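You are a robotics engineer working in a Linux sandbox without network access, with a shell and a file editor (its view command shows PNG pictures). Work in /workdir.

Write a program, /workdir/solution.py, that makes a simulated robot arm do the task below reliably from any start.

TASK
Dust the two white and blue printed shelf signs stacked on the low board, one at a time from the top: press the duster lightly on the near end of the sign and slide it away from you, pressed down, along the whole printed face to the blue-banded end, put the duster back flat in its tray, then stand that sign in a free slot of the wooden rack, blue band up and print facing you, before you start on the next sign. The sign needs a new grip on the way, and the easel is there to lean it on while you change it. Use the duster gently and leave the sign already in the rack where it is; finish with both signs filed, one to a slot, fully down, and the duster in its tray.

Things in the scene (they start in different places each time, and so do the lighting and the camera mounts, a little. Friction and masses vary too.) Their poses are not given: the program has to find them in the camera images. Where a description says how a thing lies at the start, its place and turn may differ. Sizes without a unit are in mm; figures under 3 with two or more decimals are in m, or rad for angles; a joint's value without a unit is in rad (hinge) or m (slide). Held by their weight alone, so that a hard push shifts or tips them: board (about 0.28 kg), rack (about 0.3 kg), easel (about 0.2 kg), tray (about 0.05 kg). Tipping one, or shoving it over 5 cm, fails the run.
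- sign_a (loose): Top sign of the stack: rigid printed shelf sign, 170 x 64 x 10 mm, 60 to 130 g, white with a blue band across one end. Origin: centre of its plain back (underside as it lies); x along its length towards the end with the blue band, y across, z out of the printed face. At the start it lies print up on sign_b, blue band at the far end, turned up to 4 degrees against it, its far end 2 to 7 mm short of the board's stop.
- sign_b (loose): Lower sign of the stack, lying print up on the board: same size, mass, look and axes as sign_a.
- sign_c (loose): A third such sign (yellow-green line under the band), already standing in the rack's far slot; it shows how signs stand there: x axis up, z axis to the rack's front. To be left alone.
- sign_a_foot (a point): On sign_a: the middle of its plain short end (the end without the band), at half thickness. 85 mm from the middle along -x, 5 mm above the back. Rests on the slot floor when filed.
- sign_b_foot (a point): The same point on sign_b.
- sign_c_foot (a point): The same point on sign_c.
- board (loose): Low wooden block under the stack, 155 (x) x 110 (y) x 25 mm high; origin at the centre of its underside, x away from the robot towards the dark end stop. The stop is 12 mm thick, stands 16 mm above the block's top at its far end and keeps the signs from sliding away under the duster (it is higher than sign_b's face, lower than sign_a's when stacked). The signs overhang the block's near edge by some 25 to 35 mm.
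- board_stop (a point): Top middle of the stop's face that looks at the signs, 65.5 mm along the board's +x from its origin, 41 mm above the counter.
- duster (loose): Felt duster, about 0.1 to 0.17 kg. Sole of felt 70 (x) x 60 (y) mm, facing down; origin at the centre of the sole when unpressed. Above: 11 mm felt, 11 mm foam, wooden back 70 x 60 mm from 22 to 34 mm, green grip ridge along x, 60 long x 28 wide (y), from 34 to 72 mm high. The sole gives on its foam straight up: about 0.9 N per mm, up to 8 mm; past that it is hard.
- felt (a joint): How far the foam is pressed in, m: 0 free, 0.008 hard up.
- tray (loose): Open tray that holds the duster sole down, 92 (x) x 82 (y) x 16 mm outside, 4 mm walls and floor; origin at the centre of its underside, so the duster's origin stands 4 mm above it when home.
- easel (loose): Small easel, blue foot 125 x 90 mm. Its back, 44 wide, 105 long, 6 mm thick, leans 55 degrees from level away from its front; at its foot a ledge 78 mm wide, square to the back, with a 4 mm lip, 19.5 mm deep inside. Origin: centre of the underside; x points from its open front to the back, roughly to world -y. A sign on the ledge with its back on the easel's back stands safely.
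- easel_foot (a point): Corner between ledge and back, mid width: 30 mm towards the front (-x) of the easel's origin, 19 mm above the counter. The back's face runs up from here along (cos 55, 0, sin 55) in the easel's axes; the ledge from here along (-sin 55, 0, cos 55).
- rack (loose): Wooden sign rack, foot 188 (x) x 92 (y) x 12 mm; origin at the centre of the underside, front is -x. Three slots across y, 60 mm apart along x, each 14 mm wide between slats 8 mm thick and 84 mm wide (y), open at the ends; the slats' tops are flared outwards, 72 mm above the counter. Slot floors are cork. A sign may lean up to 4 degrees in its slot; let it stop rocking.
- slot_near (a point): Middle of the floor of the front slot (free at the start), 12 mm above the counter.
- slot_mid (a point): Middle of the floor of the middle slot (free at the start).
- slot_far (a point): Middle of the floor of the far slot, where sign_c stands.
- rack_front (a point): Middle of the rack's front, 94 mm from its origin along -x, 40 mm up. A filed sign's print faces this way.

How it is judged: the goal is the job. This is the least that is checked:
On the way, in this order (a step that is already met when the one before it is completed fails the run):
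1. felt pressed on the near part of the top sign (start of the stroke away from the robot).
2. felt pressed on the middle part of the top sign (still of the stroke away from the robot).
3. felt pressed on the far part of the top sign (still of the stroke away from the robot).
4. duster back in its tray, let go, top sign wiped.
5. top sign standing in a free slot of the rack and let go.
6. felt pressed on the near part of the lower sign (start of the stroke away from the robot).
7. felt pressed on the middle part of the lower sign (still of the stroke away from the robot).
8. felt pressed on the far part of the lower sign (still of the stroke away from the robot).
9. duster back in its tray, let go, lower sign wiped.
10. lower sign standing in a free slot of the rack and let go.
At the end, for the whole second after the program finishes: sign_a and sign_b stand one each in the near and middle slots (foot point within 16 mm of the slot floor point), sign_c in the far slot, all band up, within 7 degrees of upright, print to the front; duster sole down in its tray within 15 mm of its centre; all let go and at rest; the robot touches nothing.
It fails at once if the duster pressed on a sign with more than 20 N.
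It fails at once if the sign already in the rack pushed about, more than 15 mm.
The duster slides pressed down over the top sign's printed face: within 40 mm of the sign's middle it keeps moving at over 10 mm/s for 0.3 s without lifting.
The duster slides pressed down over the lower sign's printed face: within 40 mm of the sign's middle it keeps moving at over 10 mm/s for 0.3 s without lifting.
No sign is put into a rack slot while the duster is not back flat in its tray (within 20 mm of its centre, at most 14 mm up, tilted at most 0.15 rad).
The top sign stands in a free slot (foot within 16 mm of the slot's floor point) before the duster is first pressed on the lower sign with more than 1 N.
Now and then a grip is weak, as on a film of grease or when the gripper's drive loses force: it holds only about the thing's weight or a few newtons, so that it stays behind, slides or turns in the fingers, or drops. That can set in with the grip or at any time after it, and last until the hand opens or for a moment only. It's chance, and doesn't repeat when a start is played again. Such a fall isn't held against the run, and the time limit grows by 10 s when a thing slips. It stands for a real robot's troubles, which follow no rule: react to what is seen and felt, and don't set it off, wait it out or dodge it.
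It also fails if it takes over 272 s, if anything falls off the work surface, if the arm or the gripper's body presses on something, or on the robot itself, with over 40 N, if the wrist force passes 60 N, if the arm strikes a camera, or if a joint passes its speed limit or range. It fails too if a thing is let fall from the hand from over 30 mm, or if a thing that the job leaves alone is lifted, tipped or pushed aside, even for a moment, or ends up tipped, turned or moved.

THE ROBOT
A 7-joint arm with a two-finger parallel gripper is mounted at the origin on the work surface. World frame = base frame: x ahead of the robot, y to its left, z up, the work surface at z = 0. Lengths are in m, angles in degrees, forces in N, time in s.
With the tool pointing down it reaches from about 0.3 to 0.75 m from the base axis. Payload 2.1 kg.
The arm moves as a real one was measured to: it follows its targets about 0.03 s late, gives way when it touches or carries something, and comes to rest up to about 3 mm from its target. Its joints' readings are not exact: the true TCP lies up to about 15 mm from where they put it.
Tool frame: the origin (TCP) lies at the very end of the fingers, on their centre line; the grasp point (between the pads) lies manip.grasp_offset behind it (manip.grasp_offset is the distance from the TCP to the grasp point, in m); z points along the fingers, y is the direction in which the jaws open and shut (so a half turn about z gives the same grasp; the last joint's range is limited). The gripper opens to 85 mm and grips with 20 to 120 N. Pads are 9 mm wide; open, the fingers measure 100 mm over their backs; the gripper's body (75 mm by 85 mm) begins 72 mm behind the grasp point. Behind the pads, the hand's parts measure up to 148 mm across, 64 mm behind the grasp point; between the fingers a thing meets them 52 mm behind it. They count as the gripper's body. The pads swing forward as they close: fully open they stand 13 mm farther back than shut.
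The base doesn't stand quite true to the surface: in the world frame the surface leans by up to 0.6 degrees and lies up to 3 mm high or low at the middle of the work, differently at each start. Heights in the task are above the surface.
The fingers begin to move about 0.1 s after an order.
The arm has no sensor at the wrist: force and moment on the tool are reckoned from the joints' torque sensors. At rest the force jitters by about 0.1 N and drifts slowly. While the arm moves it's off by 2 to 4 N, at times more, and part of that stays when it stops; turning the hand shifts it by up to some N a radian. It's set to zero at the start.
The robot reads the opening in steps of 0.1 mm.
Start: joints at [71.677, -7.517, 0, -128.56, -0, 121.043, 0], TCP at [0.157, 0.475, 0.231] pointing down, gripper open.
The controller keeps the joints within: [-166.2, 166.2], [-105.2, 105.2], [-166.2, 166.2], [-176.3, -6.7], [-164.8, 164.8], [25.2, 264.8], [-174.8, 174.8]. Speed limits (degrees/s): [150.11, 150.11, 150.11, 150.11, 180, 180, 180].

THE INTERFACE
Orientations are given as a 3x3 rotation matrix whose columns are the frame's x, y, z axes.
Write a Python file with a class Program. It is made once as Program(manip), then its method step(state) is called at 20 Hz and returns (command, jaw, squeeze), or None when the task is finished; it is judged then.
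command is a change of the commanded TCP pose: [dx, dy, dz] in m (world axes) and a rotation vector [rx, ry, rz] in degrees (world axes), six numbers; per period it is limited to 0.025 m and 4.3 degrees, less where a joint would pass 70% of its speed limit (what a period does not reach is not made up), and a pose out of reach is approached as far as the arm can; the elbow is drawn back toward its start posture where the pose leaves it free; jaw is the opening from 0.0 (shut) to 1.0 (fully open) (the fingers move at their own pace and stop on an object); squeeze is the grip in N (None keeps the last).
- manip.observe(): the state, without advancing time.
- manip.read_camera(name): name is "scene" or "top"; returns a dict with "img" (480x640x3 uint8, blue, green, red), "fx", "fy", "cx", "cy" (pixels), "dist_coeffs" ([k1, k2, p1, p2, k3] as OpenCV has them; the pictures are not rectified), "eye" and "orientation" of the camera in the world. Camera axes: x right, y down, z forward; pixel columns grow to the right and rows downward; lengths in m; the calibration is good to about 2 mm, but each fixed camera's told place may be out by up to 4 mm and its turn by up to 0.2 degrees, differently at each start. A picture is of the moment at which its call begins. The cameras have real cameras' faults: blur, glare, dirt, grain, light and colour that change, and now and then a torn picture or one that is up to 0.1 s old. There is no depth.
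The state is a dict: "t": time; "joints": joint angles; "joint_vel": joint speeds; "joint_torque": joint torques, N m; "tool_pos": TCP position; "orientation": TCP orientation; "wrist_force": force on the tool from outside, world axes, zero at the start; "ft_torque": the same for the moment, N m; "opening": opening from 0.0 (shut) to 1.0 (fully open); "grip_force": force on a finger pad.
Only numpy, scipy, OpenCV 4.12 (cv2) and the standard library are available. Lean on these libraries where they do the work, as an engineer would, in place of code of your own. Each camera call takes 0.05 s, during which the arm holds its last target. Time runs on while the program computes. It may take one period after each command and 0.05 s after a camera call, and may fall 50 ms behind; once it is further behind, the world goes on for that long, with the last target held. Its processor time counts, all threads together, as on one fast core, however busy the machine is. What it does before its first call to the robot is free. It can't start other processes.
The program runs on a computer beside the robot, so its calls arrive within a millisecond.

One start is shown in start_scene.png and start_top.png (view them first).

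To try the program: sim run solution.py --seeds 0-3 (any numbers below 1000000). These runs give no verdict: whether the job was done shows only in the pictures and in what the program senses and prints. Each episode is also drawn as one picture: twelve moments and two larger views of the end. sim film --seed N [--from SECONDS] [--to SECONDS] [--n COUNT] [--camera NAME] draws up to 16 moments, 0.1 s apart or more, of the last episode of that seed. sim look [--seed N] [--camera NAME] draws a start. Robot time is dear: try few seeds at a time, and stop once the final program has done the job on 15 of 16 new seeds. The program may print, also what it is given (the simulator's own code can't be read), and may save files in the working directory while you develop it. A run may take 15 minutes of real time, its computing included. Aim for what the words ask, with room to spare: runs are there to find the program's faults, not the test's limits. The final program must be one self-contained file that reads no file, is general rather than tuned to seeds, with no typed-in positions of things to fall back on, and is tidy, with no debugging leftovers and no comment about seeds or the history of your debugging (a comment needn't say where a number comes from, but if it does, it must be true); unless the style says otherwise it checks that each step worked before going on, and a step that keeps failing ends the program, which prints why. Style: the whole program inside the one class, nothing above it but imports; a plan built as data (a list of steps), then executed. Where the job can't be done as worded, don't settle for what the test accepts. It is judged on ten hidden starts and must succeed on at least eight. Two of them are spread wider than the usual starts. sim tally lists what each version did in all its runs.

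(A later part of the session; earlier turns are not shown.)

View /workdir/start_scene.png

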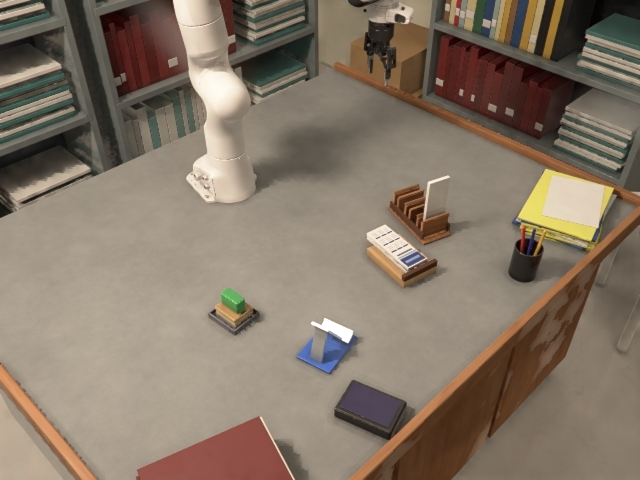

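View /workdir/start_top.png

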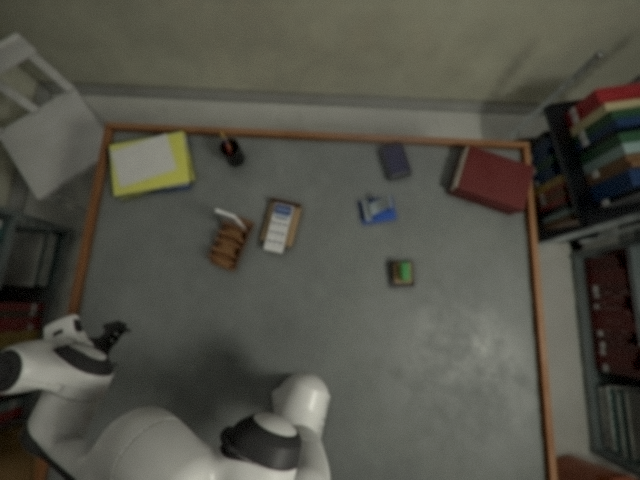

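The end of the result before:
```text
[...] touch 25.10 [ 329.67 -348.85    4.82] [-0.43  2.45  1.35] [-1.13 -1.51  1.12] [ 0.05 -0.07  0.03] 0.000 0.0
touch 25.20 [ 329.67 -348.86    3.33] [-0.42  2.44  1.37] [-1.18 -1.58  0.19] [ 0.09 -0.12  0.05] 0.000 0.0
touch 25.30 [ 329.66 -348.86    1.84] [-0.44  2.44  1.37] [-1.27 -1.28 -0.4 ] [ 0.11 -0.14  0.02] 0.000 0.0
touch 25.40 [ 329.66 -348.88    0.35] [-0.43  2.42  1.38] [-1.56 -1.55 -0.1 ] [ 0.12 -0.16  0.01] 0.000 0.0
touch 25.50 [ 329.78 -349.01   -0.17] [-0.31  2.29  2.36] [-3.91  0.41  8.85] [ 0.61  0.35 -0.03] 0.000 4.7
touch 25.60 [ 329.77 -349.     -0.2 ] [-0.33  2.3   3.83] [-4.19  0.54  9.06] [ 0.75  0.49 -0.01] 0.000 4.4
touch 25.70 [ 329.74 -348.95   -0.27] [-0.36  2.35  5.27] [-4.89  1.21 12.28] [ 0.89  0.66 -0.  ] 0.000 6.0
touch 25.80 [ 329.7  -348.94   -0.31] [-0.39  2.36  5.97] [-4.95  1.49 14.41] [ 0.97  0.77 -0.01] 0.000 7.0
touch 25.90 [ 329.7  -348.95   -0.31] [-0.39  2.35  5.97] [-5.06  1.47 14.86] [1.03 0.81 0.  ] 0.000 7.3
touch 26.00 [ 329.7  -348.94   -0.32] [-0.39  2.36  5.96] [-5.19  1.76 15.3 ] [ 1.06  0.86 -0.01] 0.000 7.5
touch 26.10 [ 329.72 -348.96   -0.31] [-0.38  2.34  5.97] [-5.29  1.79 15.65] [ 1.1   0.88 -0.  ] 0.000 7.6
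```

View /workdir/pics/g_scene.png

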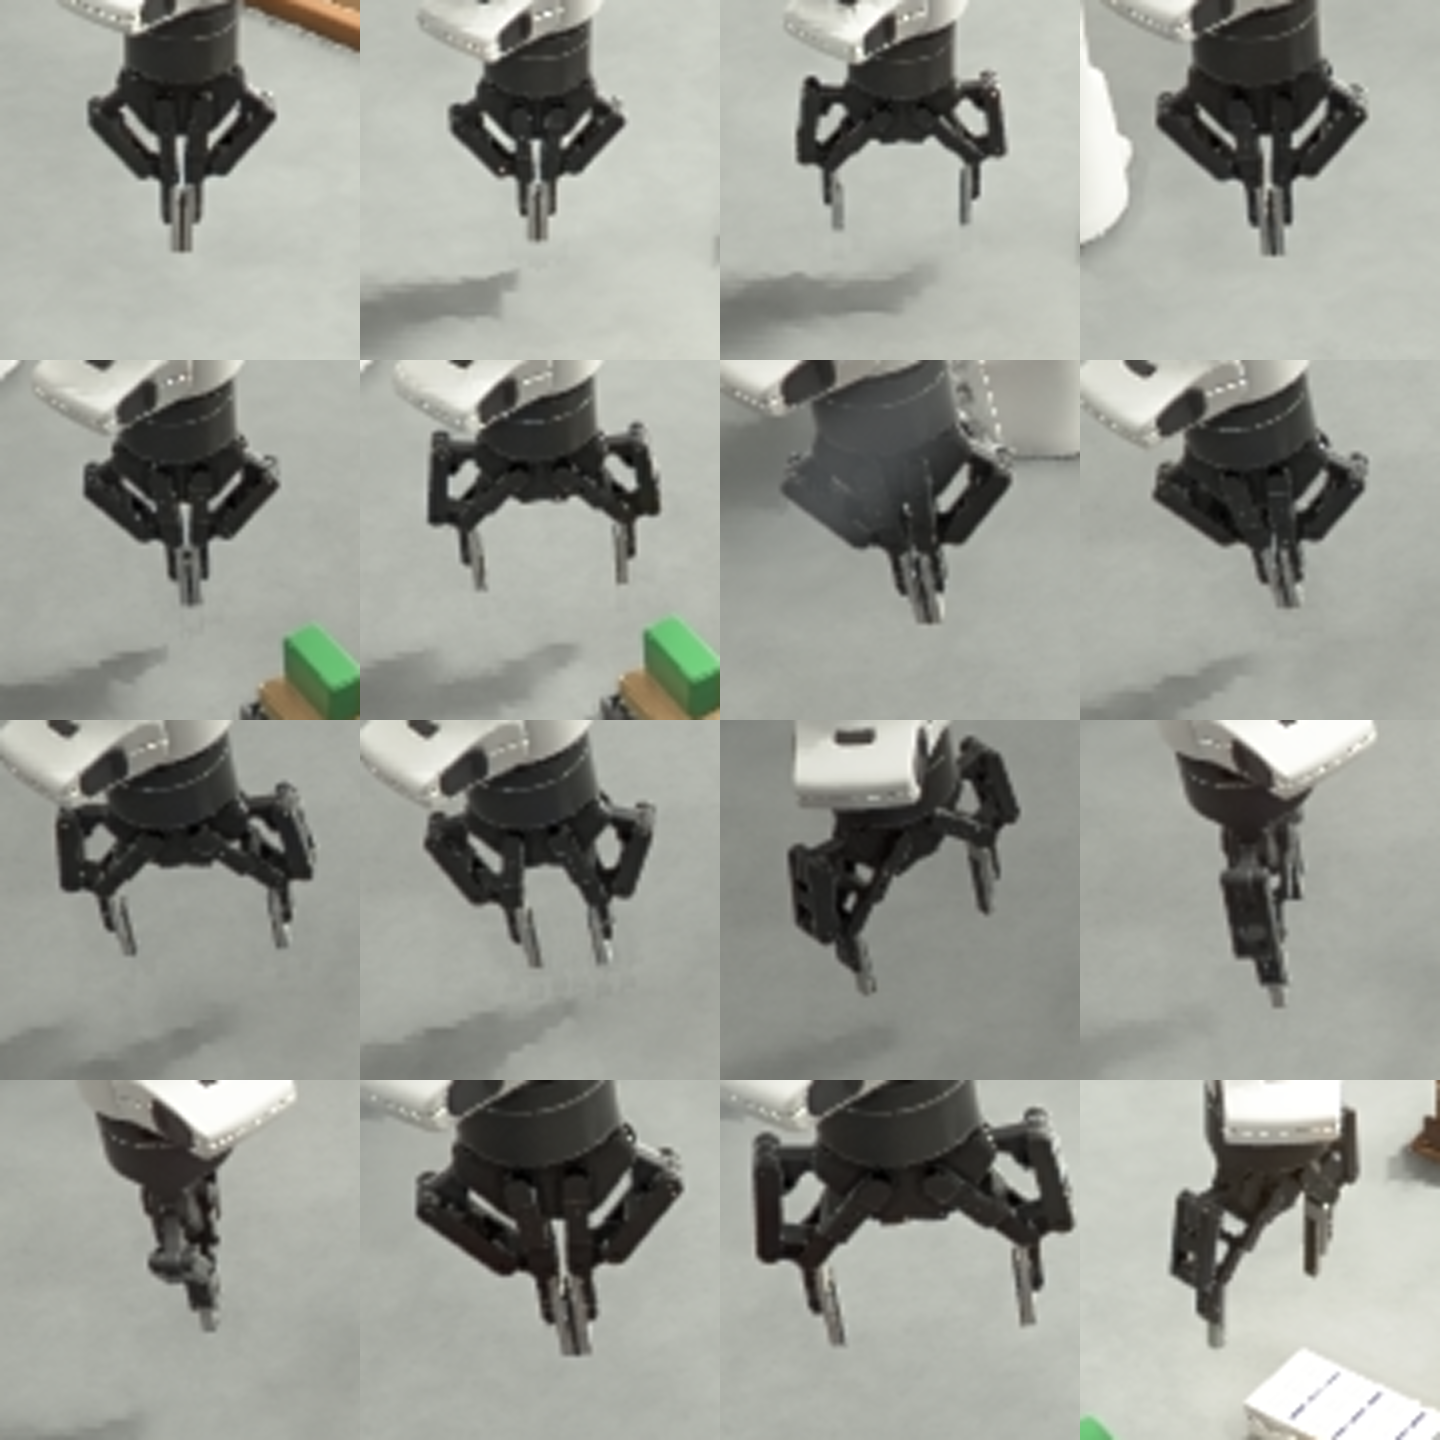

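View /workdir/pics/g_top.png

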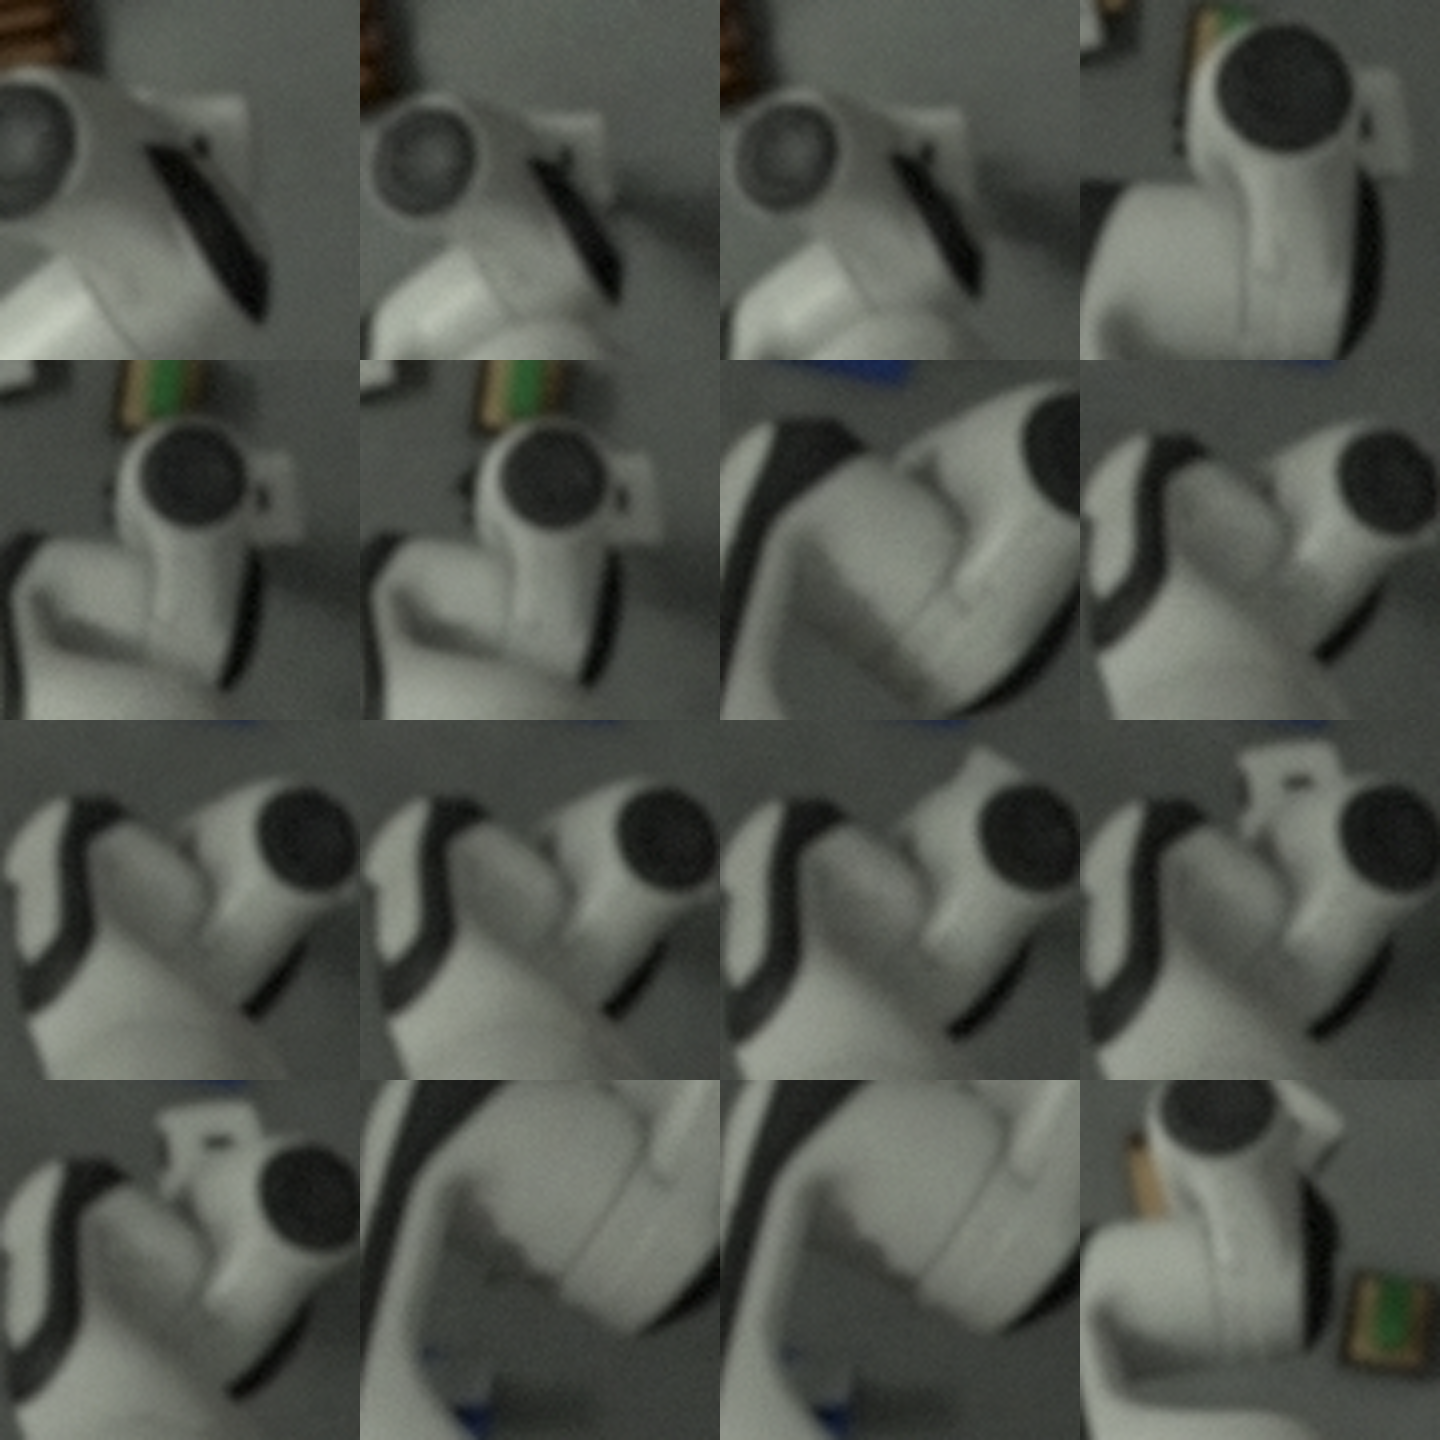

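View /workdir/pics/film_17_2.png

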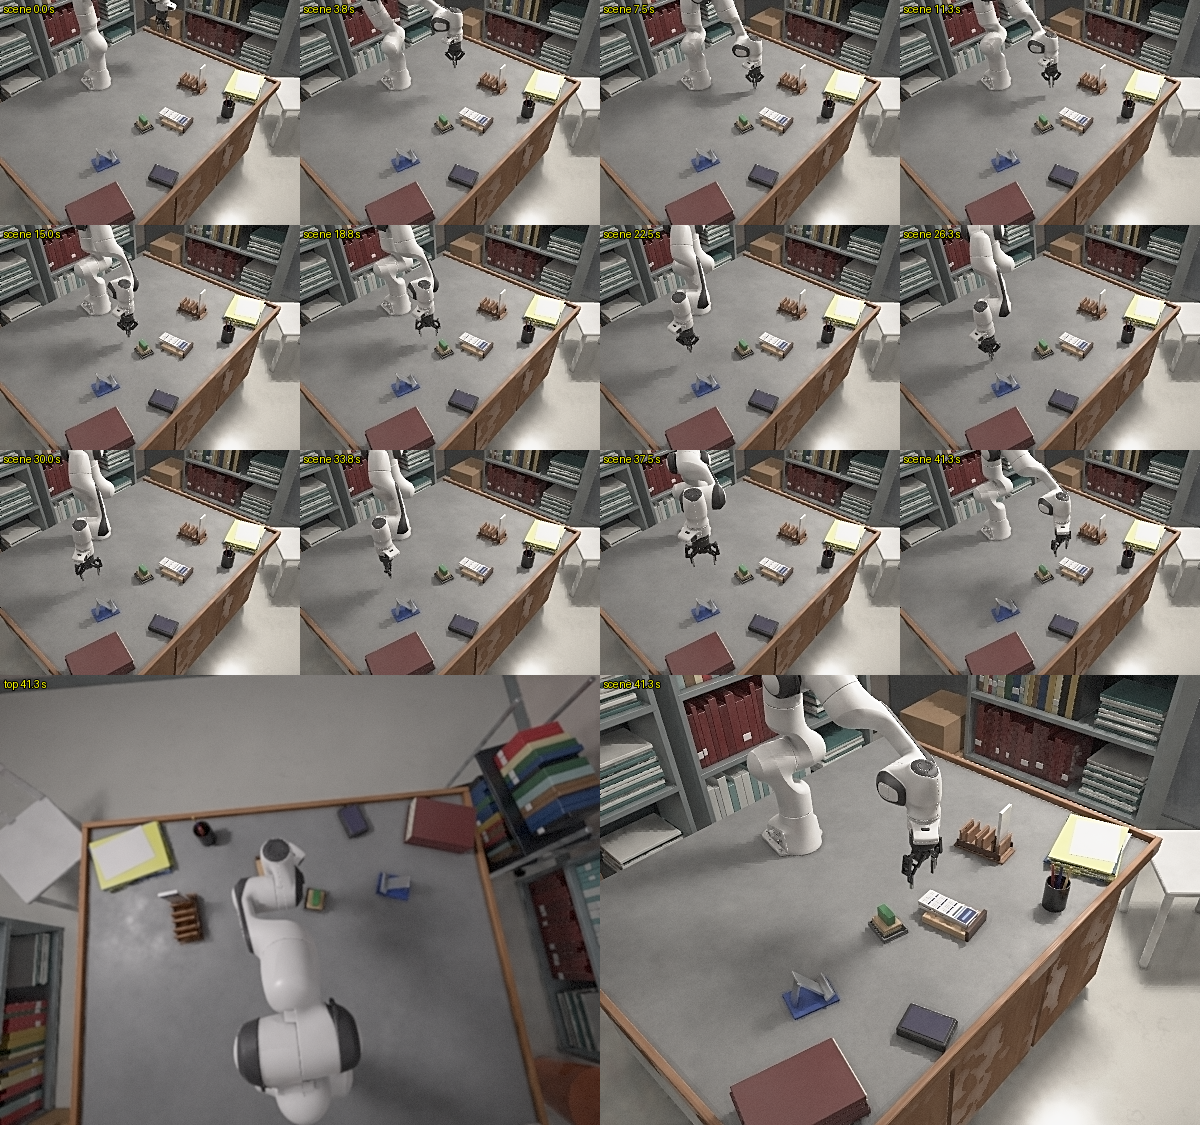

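```bash
cd /workdir; cat > dev/vis.py <<'E'
from types import SimpleNamespace

import cv2
import numpy as np
from scipy.spatial.transform import Rotation


class Vis:
    P = dict(foot=6, railx=80, raily=44, railt=4, railz0=12, railz1=36, slat=60, flx=4, flt=4, rfoot=12,
             strx=23, strw=30, strt=6, strh=92, ledt=6, liph=4, lipt=4,
             b0=50, b1=82, bw=58, l0=61, l1=71, lw=40, ln0=44, ln1=47, d0=32, d1=36, dw=46, r0=14, rp=-34, rw=52, rt=3,
             cyl0=-25, cyl1=25, cylr=37, bx=50, by=75, bz=60, px=30, py=50, pz=72, dw_=20, dt=12, cw=27, ct=13, sw=36, st=10,
             fw=18, ft=12, gw=14, gt=6, gy=10, gz=22, padw=12, padt=7.5, ce=5, co=0, so=0)
    COLOURS = {"white": (235, 235, 235), "band": (150, 75, 50), "pale": (225, 180, 135), "ink": (150, 125, 115),
               "pine": (95, 145, 190), "teak": (50, 80, 130), "dark": (40, 45, 65), "blue": (160, 70, 35),
               "metal": (145, 145, 145), "green": (75, 160, 60), "foam": (90, 135, 150), "black": (45, 45, 45),
               "pad": (100, 100, 100), "counter": (140, 140, 140)}
    BLUR = {"scene": 0.55, "top": 1.3}
    OPPONENT = np.float32([[0.2, 0.2, 0.2], [0, -0.7, 0.7], [-0.8, 0.4, 0.4]])

    @staticmethod
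    def pose(xyz=(0, 0, 0), yaw=0.0, pitch=0.0, roll=0.0):
        """4x4 pose from a position (m) and z-y-x angles (degrees)."""
        out = np.eye(4)
        out[:3, :3] = Rotation.from_euler("ZYX", [yaw, pitch, roll], degrees=True).as_matrix()
        out[:3, 3] = xyz
        return out

    @staticmethod
    def nudge(change):
        """4x4 pose from a shift (m) and a rotation vector (rad)."""
        out = np.eye(4)
        out[:3, :3] = Rotation.from_rotvec(change[3:]).as_matrix()
        out[:3, 3] = change[:3]
        return out

    def box(self, colour, x, y, z, frame=None):
        """One box of a model; each extent (mm) is a (from, to) pair or a centred width."""
        span = np.array([(-e / 2, e / 2) if np.isscalar(e) else sorted(e) for e in (x, y, z)]) / 1000
        place = self.pose(span.mean(1))
        return colour, place if frame is None else frame @ place, np.diff(span)[:, 0] / 2

    def build_models(self):
        p = SimpleNamespace(**self.P)
        box = self.box
        face = (10, 10.1)
        sign = [box("white", 170, 64, (0, 10)), box("band", (p.b0, p.b1), p.bw, face), box("pale", (p.l0, p.l1), p.lw, (10, 10.2)),
                box("pale", (p.ln0, p.ln1), p.bw, face), box("ink", (p.d0, p.d1), p.dw, face)]
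        sign += [box("ink row", (p.r0+i*p.rp-p.rt/2, p.r0+i*p.rp+p.rt/2), p.rw, face) for i in range(3)]
        board = [box("pine", 155, 110, (0, 25)), box("dark", (65.5, 77.5), 110, (25, 41)), box("teak", (65.5, 77.6), 110.2, (0, 25))]
        duster = [box("black", 70, 60, (0, 11)), box("foam", 68, 58, (11, 22)), box("pine", 70, 60, (22, 34)),
                  box("green", 60, 28, (34, 72))]
        tray = [box("black floor", 92, 82, (0, 4))]
        rack = [box("teak foot", 188, 92, (0, p.rfoot))]
        for side in (-1, 1):
            tray += [box("black", (42 * side, 46 * side), 82, (0, 16)), box("black", 92, (37 * side, 41 * side), (0, 16))]
            rack.append(box("dark", 2*p.railx, ((p.raily-p.railt/2) * side, (p.raily+p.railt/2) * side), (p.railz0, p.railz1)))
            for slot in (-60, 0, 60):
                rack.append(box("teak", (slot + 7 * side, slot + 15 * side), 84, (6, p.slat)))
                flare = self.pose(((slot + 7 * side) / 1000, 0, p.slat/1000), pitch=side * np.degrees(np.arctan2(p.flx, 72-p.slat)))
                rack.append(box(f"teak flare{side}", (0, p.flt * side), 84, (0, np.hypot(p.flx, 72-p.slat)), flare))
        lean = self.pose((-0.03, 0, 0.019), pitch=-55)
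        easel = [box("blue", 125, 90, (0, p.foot)), box("metal strut", (p.strx-p.strt/2, p.strx+p.strt/2), p.strw, (p.foot, p.strh)),
                 box("metal", (0, 105), 44, (-6, 0), lean), box("metal ledge", (-p.ledt, 0), 78, (-6, 19.5+p.lipt), lean),
                 box("metal ledge", (0, p.liph), 78, (19.5, 19.5+p.lipt), lean)]
        return {"sign": sign, "board": board, "duster": duster, "tray": tray, "rack": rack, "easel": easel}

    def hand_model(self, gap):
        """The gripper's body and four-bar fingers in the tool frame, for a gap (m) between the pads."""
        p = SimpleNamespace(**self.P)
        base = self.pose((0, 0, -0.1626))
        parts = [self.box("black", 2*p.cylr, 0.828*p.cylr, (p.cyl0, p.cyl1), base @ self.pose(yaw=a)) for a in (0, 45, 90, 135)]
        parts += [self.box("black", p.bx, p.by, (0, p.bz), base), self.box("black", p.px, p.py, (0, p.pz), base)]
        swing = np.exp(1j * (np.arccos((gap * 500 - 5.7) / 57.5) - np.arctan2(44, 37)))
        inner, outer = 13.2 + 60.9j, 30.6 + 54.9j
        knuckle, crank = inner + (37 + 44j) * swing, outer + (31.5 - 3.8j) * swing
        heel, tip = knuckle + 18 - 6.5j, knuckle - 7.5 + 44.5j
        links = [("black", outer, crank, p.dw_, p.dt, 4), ("black", crank+p.co, heel+p.co, p.cw, p.ct, p.ce), ("black", inner+p.so, knuckle+p.so, p.sw, p.st, 4),
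                 ("black", heel, knuckle, p.fw, p.ft, 4), ("black", tip+p.gy-44.5j, tip + p.gy - p.gz*1j, p.gw, p.gt, 0),
                 ("pad", tip + p.padt/2 - 37.5j, tip + p.padt/2, p.padw, p.padt, 0)]
        for yaw in (0, 180):
            for colour, a, b, wide, thick, over in links:
                frame = base @ self.pose(yaw=yaw) @ self.pose((0, a.real / 1000, a.imag / 1000), roll=np.angle(b - a, deg=True))
                parts.append(self.box(f"{colour} {yaw}", wide, (-over, abs(b - a) + over), thick, frame))
        return parts

    @staticmethod
    def project(view, points):
        local = (np.asarray(points) - view.eye) @ view.axes
        flat = local[..., :2] / local[..., 2:]
        r2 = (flat ** 2).sum(-1, keepdims=True)
        return flat * (1 + r2 * (view.dist[0] + r2 * view.dist[1])) * view.focal + view.centre

    @staticmethod
    def rays(view, u, v):
        """World directions (3, ...) through pixels, scaled to unit depth."""
        x, y = np.broadcast_arrays((u - view.centre[0]) / view.focal[0], (v - view.centre[1]) / view.focal[1])
        r2 = x * x + y * y
        shrink = 1 / (1 + view.dist[0] * r2 / (1 + view.dist[0] * r2) ** 2)
        return np.tensordot(view.axes, np.stack([x * shrink, y * shrink, np.ones_like(x)]), 1).astype(np.float32)

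    def make_view(self, name, shots):
        shot = shots[0]
        image = np.sort([s["img"] for s in shots], 0)[1:-1].mean(0, dtype=np.float32) if len(shots) > 2 else shot["img"].astype(np.float32)
        view = SimpleNamespace(name=name, eye=shot["eye"], axes=shot["orientation"], dist=shot["dist_coeffs"],
                               focal=np.array([shot["fx"], shot["fy"]]), centre=np.array([shot["cx"], shot["cy"]]))
        grid = np.mgrid[0.3:0.7:20j, -0.5:0.5:40j, 0:1].reshape(3, -1).T
        u, v = np.clip(self.project(view, grid), 0, (639, 479)).astype(int).T
        view.raw = image
        view.image = cv2.transform(image / np.median(image[v, u], 0), self.OPPONENT)
        return view

    def draw(self, view, bodies, margin, fine):
        """Ray-cast the bodies into a window round them, at fine x fine rays a pixel."""
        corners = np.mgrid[-1:2:2, -1:2:2, -1:2:2].reshape(3, -1).T
        boxes = [(i, colour, body.pose @ place, half) for i, body in enumerate(bodies) for colour, place, half in body.model]
        outlines = self.project(view, [(corners * half) @ at[:3, :3].T + at[:3, 3] for _, _, at, half in boxes])
        wanted = outlines[[bodies[i].slack is not None for i, *_ in boxes]]
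        low = np.clip(wanted.min((0, 1)) - margin, 0, (632, 472)).astype(int)
        high = np.clip(wanted.max((0, 1)) + margin + 1, low + 8, (640, 480)).astype(int)
        u, v = [a + (np.arange((b - a) * fine) + 0.5) / fine - 0.5 for a, b in zip(low, high)]
        rays = self.rays(view, u[None], v[:, None])
        depth = np.full(rays.shape[1:], 9, np.float32)
        label = np.zeros(depth.shape, int)
        surfaces = {(-1, "counter"): 0}
        for (i, colour, at, half), outline in zip(boxes, outlines):
            a, b = [np.maximum((e - low + 0.5) * fine, 0).astype(int) for e in (outline.min(0), outline.max(0) + 1)]
            part = np.s_[a[1]:b[1], a[0]:b[0]]
            inverse = 1 / (np.tensordot(at[:3, :3].T.astype(np.float32), rays[:, part[0], part[1]], 1) + 1e-12)
            middle = np.float32((at[:3, 3] - view.eye) @ at[:3, :3])[:, None, None] * inverse
            reach = np.float32(half)[:, None, None] * np.abs(inverse)
            entries = middle - reach
            entry = entries.max(0)
            hit = entry < np.minimum((middle + reach).min(0), depth[part])
            depth[part][hit] = entry[hit]
            label[part][hit] = 3 * surfaces.setdefault((i, colour), len(surfaces)) + entries[:, hit].argmax(0)
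        width, height = high - low
        seen = np.flatnonzero(np.bincount(np.append(label, 0)))
        cell = (np.arange(height * fine) // fine * width)[:, None] + np.arange(width * fine) // fine
        cover = np.bincount((cell * len(seen) + np.searchsorted(seen, np.arange(seen[-1] + 1))[label]).ravel(), minlength=width * height * len(seen))
        cover = cover.reshape(height, width, -1).astype(np.float32) / fine ** 2
        cover = cv2.GaussianBlur(cover, (0, 0), self.BLUR[view.name]).reshape(cover.shape)
        owners = np.array([i for i, _ in surfaces])
        paints = np.float32([self.COLOURS[colour.split()[0]] for _, colour in surfaces]) / 140 @ self.OPPONENT.T
        centres = np.s_[fine // 2::fine, fine // 2::fine]
        return SimpleNamespace(low=low, high=high, cover=cover, paints=paints[seen // 3], owners=owners[seen // 3],
                               image=view.image[low[1]:high[1], low[0]:high[0]], rays=rays[:, centres[0], centres[1]],
                               depth=depth[centres], owner=owners[label[centres] // 3])

    def compare(self, view, bodies, soften):
        """Normal equations for moving the bodies (6 each) and shifting the picture (2) so that drawing and picture agree."""
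        drawn = self.draw(view, bodies, 8, 2 if view.name == "top" or soften else 3)
        image, cover = drawn.image, drawn.cover
        if soften:
            image, cover = [cv2.GaussianBlur(a, (0, 0), soften).reshape(a.shape) for a in (image, cover)]
        outside = (cover[..., 0] > 0.97).astype(np.float32)
        spread = lambda a: cv2.GaussianBlur(a, (0, 0), 1.5 + 2 * soften) + 1e-4 * a.mean((0, 1))
        behind = cover[..., :1] * spread(image * outside[..., None]) / (spread(outside)[..., None] + 1e-12)
        near = cover[..., 0] < 0.995
        shares = cover[near][:, 1:]
        paints = np.linalg.solve(shares.T @ shares + 0.3 * np.eye(shares.shape[1]),
                                 shares.T @ (image - behind)[near] + 0.3 * drawn.paints[1:])
        model = (behind + cover[..., 1:] @ paints).astype(np.float32)
        error = (image - model)[near]
        size = (error ** 2).sum(1)
        scale = 3 * np.median(size) + 1e-5
        weight = np.sqrt(1 / (scale + size)) / (1 + 2 * np.hypot(soften, self.BLUR[view.name]))
        slope = np.stack([np.gradient(model, axis=1)[near], np.gradient(model, axis=0)[near]], -1)
        nearest = np.array([cv2.erode(np.where(drawn.owner == i, drawn.depth, 9).astype(np.float32), np.ones((k, k)))[near]
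                            + k for k in (3, 9) for i in range(len(bodies))])
        owner, depth = nearest.argmin(0) % len(bodies), nearest.min(0) % 3
        depth = np.where(depth > 0.1, depth, np.median(depth[depth > 0.1]))
        points = view.eye + drawn.rays[:, near].T * depth[:, None]
        flow = np.stack([self.project(view, points + e) - self.project(view, points) for e in np.eye(3) * 1e-4], -1) / 1e-4
        pull = -slope @ flow
        jacobian = np.zeros((len(points), 3, 6 * len(bodies) + 2))
        for i, body in enumerate(bodies):
            mine = owner == i
            along = pull[mine] @ body.pose[:3, :3]
            lever = (points[mine] - body.pose[:3, 3]) @ body.pose[:3, :3] - body.pivot
            jacobian[mine, :, 6 * i:6 * i + 6] = np.concatenate([along, np.cross(lever[:, None], along)], -1)
        if view.name == "top":
            jacobian[..., -2:] = -slope
        jacobian = (jacobian * weight[:, None, None]).reshape(-1, jacobian.shape[-1])
        self.dbg = (image, model, np.log(1 + ((image - model) ** 2).sum(2) / 0.01).sum(), drawn)
        return jacobian.T @ jacobian, jacobian.T @ (error * weight[:, None]).ravel()

    def fit(self, views, bodies, schedule=(1.5, 1.5, 1, 1, 0, 0, 0, 0, 0), top_slack=2.0):
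        """Refine the bodies' poses in place, each within its slack (mm and degrees along its own axes)."""
        unit = np.repeat([1e-3, np.pi / 180], 3)
        slack = np.concatenate([unit * (0 if b.slack is None else b.slack) for b in bodies] + [[top_slack] * 2])
        starts = [b.pose for b in bodies]
        centres = [v.centre for v in views]
        total = np.zeros(len(slack))
        for soften in schedule:
            normal, right = map(sum, zip(*[self.compare(view, bodies, soften) for view in views]))
            total += np.linalg.solve(slack[:, None] * normal * slack + np.eye(len(slack)), slack * right - total)
            change = total * slack
            for i, body in enumerate(bodies):
                body.pose = starts[i] @ self.pose(body.pivot) @ self.nudge(change[6 * i:6 * i + 6]) @ self.pose(-body.pivot)
            for view, centre in zip(views, centres):
                view.centre = centre + change[-2:] * (view.name == "top")
        for view, centre in zip(views, centres):
            view.centre = centre
        return change[-2:]

    def body(self, kind, pose, slack=None, pivot=(0, 0, 0)):
        return SimpleNamespace(model=self.models[kind], pose=pose, slack=slack, pivot=np.array(pivot, float))

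    def blobs(self, view, mask, height, least=20):
        """World places, at the given height, of the mask's patches that lie within the arm's reach; largest first."""
        mask = cv2.morphologyEx(mask.astype(np.uint8), cv2.MORPH_OPEN, np.ones((3, 3)))
        rays = self.rays(view, np.arange(640)[None], np.arange(480)[:, None])
        ground = view.eye[:, None, None] + rays * (height - view.eye[2]) / rays[2]
        mask &= (np.hypot(ground[0], ground[1]) < 0.82) & (ground[0] > 0.15) & (np.abs(ground[1]) < 0.65)
        count, labels = cv2.connectedComponents(cv2.dilate(mask, np.ones((3, 3))))
        patches = sorted((ground[:2, (labels == i) & (mask > 0)] for i in range(1, count)), key=lambda p: -p.shape[1])
        return [p.mean(1) for p in patches if p.shape[1] >= least]

    def search(self, views, kind, guesses, radius):
        """Slide each guessed pose over the counter; returns (correlation, pose) of the best match over all views."""
        steps = np.arange(-radius, radius + 1e-6, 0.002)
        shifts = np.stack(np.meshgrid(steps, steps, [0.0]), -1)[:, :, 0]
        best = (-1, guesses[0])
        for guess in guesses:
            score = 0
            for view in views:
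                drawn = self.draw(view, [self.body(kind, guess, 0)], 4, 1)
                moved = np.float32(self.project(view, guess[:3, 3] + shifts) - self.project(view, guess[:3, 3]))
                pad = int(np.abs(moved).max()) + 2
                window = np.take(np.take(view.image, range(drawn.low[1] - pad, drawn.high[1] + pad), 0, mode="clip"),
                                 range(drawn.low[0] - pad, drawn.high[0] + pad), 1, mode="clip")
                match = cv2.matchTemplate(window, drawn.cover @ drawn.paints, cv2.TM_CCOEFF_NORMED)
                if view.name == "top":
                    match = cv2.dilate(match, np.ones((5, 5)))
                score = score + cv2.remap(match, moved + pad, None, cv2.INTER_LINEAR) / len(views)
            if score.max() > best[0]:
                best = (score.max(), self.pose(shifts.reshape(-1, 3)[score.argmax()]) @ guess)
        return best

    def __init__(self):
        self.models = self.build_models()
        self.IN_SLOT = self.pose((0.005, 0, 0.097), pitch=-90)
        self.groups = {"easel": [("easel", np.eye(4))],
                  "tray": [("tray", np.eye(4)), ("duster", self.pose((0, 0, 0.003)))],
                  "rack": [("rack", np.eye(4)), ("sign", self.pose((0.06, 0, 0)) @ self.IN_SLOT)],
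                  "board": [("board", np.eye(4)), ("sign", self.pose((-0.024, 0, 0.025))), ("sign", self.pose((-0.024, 0, 0.035)))]}
        for name, members in self.groups.items():
            self.models[name + " group"] = [(c, at @ p, h) for kind, at in members for c, p, h in self.models[kind]]

    def survey(self, views):
        top = views[1]
        light, red, yellow = np.moveaxis(cv2.GaussianBlur(top.image, (0, 0), 1), 2, 0)
        wood = (red > 0.1 * light) & (yellow > 0.15 * light)
        cues = {"easel": (yellow < -0.4 * light, 0.01, -90), "tray": ((red < -0.25 * light) & (yellow > 0), 0.07, 0),
                "rack": (wood, 0.05, 0), "board": (wood, 0.03, 0)}
        out = {}
        for name, (mask, height, facing) in cues.items():
            spots = self.blobs(top, mask, height)[:6]
            score, at = self.search(views, name + " group", [self.pose((*s, 0), facing + a) for s in spots for a in range(-60, 61, 15)], 0.05)
            score, at = self.search(views, name + " group", [at @ self.pose(yaw=a) for a in range(-12, 13, 4)], 0.012)
            FLAT = (8, 8, 0, 0, 0, 5)
            bodies = [self.body(kind, at @ p, (0, 6, 2, 2, 3, 0) if (name, kind) == ("rack", "sign") else FLAT) for kind, p in self.groups[name]]
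            shift = self.fit(views, bodies)
            out[name] = (score, at, bodies, shift)
        return out
E
cat > dev/t1.py <<'E'
import os; os.environ['OMP_NUM_THREADS']=os.environ['OPENBLAS_NUM_THREADS']='1'
import sys,pickle,time,numpy as np,cv2
sys.path.insert(0,'dev'); from vis import Vis
from multiprocessing import Pool
cv2.setNumThreads(1)
np.set_printoptions(precision=1,suppress=True,linewidth=200)
f=lambda T:np.r_[T[:2,3]*1000,np.degrees(np.arctan2(-T[0,1],T[1,1]))]
def show(V,a): return cv2.resize(np.clip(a@np.linalg.inv(V.OPPONENT).T*140,0,255).astype(np.uint8),(240,240),interpolation=cv2.INTER_CUBIC)
def one(s):
    V=Vis();d=pickle.load(open(f'data/s{s}.pkl','rb'));t=time.time()
    views=[V.make_view(c,d[c]) for c in('scene','top')]
    o=V.survey(views);txt='seed %d %.1fs\n'%(s,time.time()-t);row=[]
    for n,(sc,at,b,sh) in o.items():
        txt+=f'  {n} {sc:.2f} {f(b[0].pose)} d{f(b[0].pose)-f(at)} sh{sh} '+' '.join(str(f(np.linalg.inv(b[0].pose)@x.pose)) for x in b[1:])+'\n'
        V.compare(views[0],b,0);row+=[show(V,V.dbg[0]),show(V,V.dbg[1])]
    return txt,np.hstack(row),{n:[x.pose for x in v[2]] for n,v in o.items()}
if __name__=='__main__':
    r=Pool(4).map(one,range(16))
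    print(''.join(x[0] for x in r)); cv2.imwrite('pics/fit.png',np.vstack([r[i][1] for i in (0,2,4,8,9)]))
    pickle.dump([x[2] for x in r],open('data/poses.pkl','wb'))
E
python3 dev/t1.py
```

View /workdir/pics/fit.png

```text
seed 0 1.3s
  easel 0.72 [ 417.9 -209.2  -83.4] d[-1.8  0.5 -1.4] sh[ 0.6 -3.4] 
  tray 0.69 [ 613.5 -239.7    6. ] d[-1.2 -1.8  2. ] sh[ 1.2 -2.3] [ 1.1  2.4 -2.2]
  rack 0.62 [531.8 278.4  -0.9] d[-6.3  0.8 -0.9] sh[ 2.3 -4. ] [67.1 -2.4  0.9]
  board 0.67 [643.3  88.  -17.2] d[-4.9 -6.   4.8] sh[ 2.7 -3.6] [-21.7   4.6  -7.3] [-27.4   9.2  -3.4]
seed 1 1.3s
  easel 0.75 [ 581.1 -184.5  -93.3] d[ 0.2 -1.8  0.7] sh[-1.8  1.1] 
  tray 0.79 [ 541.6 -445.3  -12.8] d[ 1.6 -3.5  2.2] sh[-1.5  1.5] [-1.5  2.4 -1.6]
  rack 0.73 [551.9 263.4  10. ] d[ 1.5 -3.7 -1. ] sh[-2.1  1.5] [66.  -0.5  1.5]
  board 0.77 [647.1  64.5   0.2] d[ 1.4 -4.7  0.2] sh[-2.2  1.2] [-26.1   1.8  -0.8] [-25.3   0.2   0.4]
seed 2 1.5s
  easel 0.83 [ 542.4 -420.8 -108.5] d[ 1.  -0.5  0.5] sh[ 0.3 -0.4] 
  tray 0.75 [ 515.8 -102.7  -15.1] d[ 2.7  1.  -0.1] sh[ 0.7 -1.1] [-0.6 -1.8  0.1]
  rack 0.70 [493.2 397.1   6.8] d[-2.3  2.4 -0.2] sh[ 2.  -2.2] [66.5 -0.4 -0.4]
  board 0.75 [638.6  50.2   8.7] d[ 2.9 -4.6  4.7] sh[ 0.7 -2. ] [-21.    2.7  -3.9] [-25.9   3.6  -3.3]
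seed 3 1.4s
  easel 0.68 [ 449.6 -191.2 -106.9] d[ 1.8 -1.4 -1.9] sh[-0.6  0.7] 
  tray 0.72 [ 562.8 -293.3  -15.1] d[ 0.  -2.  -0.1] sh[-0.5  1.1] [-1.   2.2 -1.8]
  rack 0.70 [524.9 259.2  -2.8] d[-0.6  0.2 -2.8] sh[-0.9  0.6] [64.9  0.7  0.5]
  board 0.72 [615.5  45.5  15.1] d[ 4.6 -9.9  4.1] sh[-0.8 -0.1] [-24.7  14.9   1.7] [-26.2   1.7  -1.5]
seed 4 1.3s
  easel 0.73 [ 545.5 -422.1  -95.1] d[ 0.5  0.4 -1.1] sh[ 1.2 -1.3] 
  tray 0.76 [ 508.8 -249.5  -14.2] d[ 2.5 -0.5  0.8] sh[ 1.4 -1.3] [-1.2 -1.9 -0.2]
  rack 0.74 [545.  244.7  11. ] d[-1.   0.9 -0. ] sh[ 2.1 -1.5] [66.6  3.8  1.1]
  board 0.86 [544.4 -53.9 -30.1] d[-0.4 -0.8 -0.1] sh[ 2.1 -1.7] [-24.9   0.   -1. ] [-25.7   0.6  -1. ]
seed 5 1.3s
  easel 0.79 [ 485.8 -257.4 -114.6] d[ 1.6 -2.5  1.4] sh[-1.1  0.4] 
  tray 0.82 [ 442.5 -437.   -25.3] d[0.3 1.1 0.7] sh[-1.   1.3] [ 1.4 -0.9 -2.2]
  rack 0.68 [479.4 428.4   9.7] d[-0.3 -0.5 -1.3] sh[-0.1 -1.6] [65.8  0.1  1.5]
  board 0.72 [532.  110.1   3.8] d[  4.2 -11.8   3.8] sh[-0.5 -0.6] [-26.3   7.6  -3.9] [-26.4   5.1  -2.7]
seed 6 1.3s
  easel 0.81 [ 588.   -92.9 -113.1] d[ 2.7  0.3 -1.1] sh[0.9 0.1] 
  tray 0.73 [ 610.7 -378.1  -30. ] d[ 1.6 -1.6  0. ] sh[0.3 0.3] [-2.6 -0.3 -0.4]
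  rack 0.70 [442.9 367.2   2.4] d[-1.1 -1.  -1.6] sh[ 0.8 -0.6] [65.4 -2.1  1.6]
  board 0.77 [570.8 107.7  12.8] d[ 4.2 -9.4  1.8] sh[ 0.2 -0.2] [-26.4   6.6  -0.8] [-25.8   2.9   1.5]
seed 7 1.2s
  easel 0.78 [ 532.1 -258.  -103.8] d[ 2.1 -2.2  1.2] sh[ 0.8 -0.2] 
  tray 0.81 [ 361.5 -278.9  -14.7] d[ 0.9 -0.5  0.3] sh[ 1.  -0.1] [ 0.3  1.  -1. ]
  rack 0.75 [422.5 431.7  18.7] d[-1.1  0.3 -0.3] sh[ 2.4 -1. ] [66.9  1.7 -0.6]
  board 0.76 [596.4  87.8 -18. ] d[-0.1 -5.3  5. ] sh[ 1.7 -0.8] [-21.4   1.1  -1.4] [-25.9   3.9  -1.6]
seed 8 1.3s
  easel 0.74 [ 617.6 -314.5  -67.5] d[ 2.1 -2.4  3.5] sh[-1.2  1.8] 
  tray 0.74 [588.2 -97.1 -19.3] d[ 2.2  1.4 -0.3] sh[-0.8  2.3] [ 0.7 -2.7 -0.1]
  rack 0.78 [550.9 265.6  -3.9] d[ 2.2 -3.6  0.1] sh[-2.2  2.2] [63.9  1.1  1.3]
  board 0.70 [574.6  87.3  -0.1] d[-0.1 -1.3 -0.1] sh[-1.3  2.1] [-23.7   4.7   1.2] [-25.1   2.8  -1.8]
seed 9 1.3s
  easel 0.71 [ 651.6 -278.7  -83. ] d[ 0.2  0.2 -1. ] sh[ 0.1 -1.5] 
  tray 0.78 [ 443.  -257.4   -5.9] d[ 0.3 -0.2  1.1] sh[ 0.7 -1.7] [ 1.9 -0.1 -1.7]
  rack 0.69 [395.3 375.7  25.3] d[-3.2  0.7 -4.7] sh[ 0.7 -2. ] [66.3  2.5  2.7]
  board 0.69 [608.9  82.4  -6.8] d[ 2.3 -8.   4.2] sh[ 1.3 -1.9] [-23.1   3.3  -3.6] [-23.5   7.6  -1.9]
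seed 10 1.5s
  easel 0.73 [ 632.7 -277.   -94.5] d[-1.5  0.6 -0.5] sh[1.2 0.7] 
  tray 0.68 [ 583.2 -112.   -23.7] d[-0.1 -1.5 -1.7] sh[1.2 0.8] [-1.3  2.4 -1.9]
  rack 0.72 [538.8 260.3  -3.4] d[ 1.7 -2.6  0.6] sh[ 1.4 -0. ] [65.5  1.7  0.7]
  board 0.76 [575.2  30.3 -12.2] d[ 0.8 -3.6  2.8] sh[1.5 0.4] [-24.5  -1.2  -1.7] [-25.    1.2  -0.5]
seed 11 1.2s
  easel 0.76 [506.9 -89.6 -76. ] d[1.2 0.9 3. ] sh[-1.2 -0.2] 
  tray 0.77 [ 442.2 -260.2  -24. ] d[2.5 2.2 2. ] sh[-1.   0.2] [ 0.2 -4.2 -1.2]
  rack 0.73 [505.1 400.    8.3] d[ 2.7 -2.5  1.3] sh[-2.1  1.1] [65.1 -0.   0.4]
  board 0.84 [558.  111.9 -22.3] d[ 0.1 -3.4  0.7] sh[-1.7 -0. ] [-24.9   2.8  -1.1] [-25.6   2.5  -0.7]
seed 12 1.2s
  easel 0.79 [566.2 -92.2 -62.4] d[1.5 0.  1.6] sh[-1.3  1.3] 
  tray 0.71 [ 526.9 -401.8   -8.1] d[0.6 1.  2.9] sh[-0.9  1.6] [ 0.9 -2.3  0.2]
  rack 0.79 [499.6 411.5   2.7] d[ 1.8 -3.2 -1.3] sh[-2.8  2.6] [64.1  3.8  0.2]
  board 0.81 [575.8  94.4  -0.1] d[ 0.8 -1.7 -0.1] sh[-1.6  1.5] [-23.4   0.8  -0.1] [-25.1   1.1  -0.6]
seed 13 1.5s
  easel 0.77 [ 621.3 -241.5  -54.1] d[ 0.8 -0.3  1.9] sh[-1.  -0.6] 
  tray 0.82 [ 473.7 -300.5  -33.1] d[ 1.6 -0.3  0.9] sh[-0.7 -0.1] [ 2.5 -0.3 -0.7]
  rack 0.67 [514.6 317.1  12.4] d[-0.4  0.5  1.4] sh[-1.1 -0.1] [66.1 -2.6  1.2]
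  board 0.73 [552.2 -17.7 -10.2] d[ 1.3 -9.7  0.8] sh[-0.9 -0.7] [-25.4   6.3  -0.1] [-26.3   7.    1.7]
seed 14 1.2s
  easel 0.72 [ 432.4 -291.2  -94.7] d[ 3.5 -0.7  3.3] sh[ 0.1 -0.1] 
  tray 0.78 [ 584.2 -286.3  -28.1] d[4.  0.8 1.9] sh[-0.1  0.3] [-1.2 -3.1  0.6]
  rack 0.80 [543.8 299.1   8.6] d[ 0.1 -1.7  1.6] sh[ 0.1 -0.1] [65.5  1.2 -0.6]
  board 0.82 [647.3 -43.2  22.9] d[ 3.5 -3.4 -0.1] sh[ 0.5 -0.5] [-24.8   5.    2.1] [-25.8   2.9  -2.6]
seed 15 1.5s
  easel 0.80 [ 435.1 -130.5  -96.8] d[ 2.2 -1.4  0.2] sh[-0.8  1.4] 
  tray 0.81 [ 482.4 -455.6  -20.1] d[ 1.6 -1.3 -1.1] sh[-1.7  2.4] [-0.5  0.5  0.5]
  rack 0.83 [405.2 391.   18.9] d[ 3.4 -0.5 -0.1] sh[0.4 0.6] [64.8 -2.5  0.1]
  board 0.85 [566.6  23.1   6.6] d[ 1.6 -3.3 -1.4] sh[-0.1  0.9] [-25.4   2.8   0.2] [-25.4   2.7   1.6]
```

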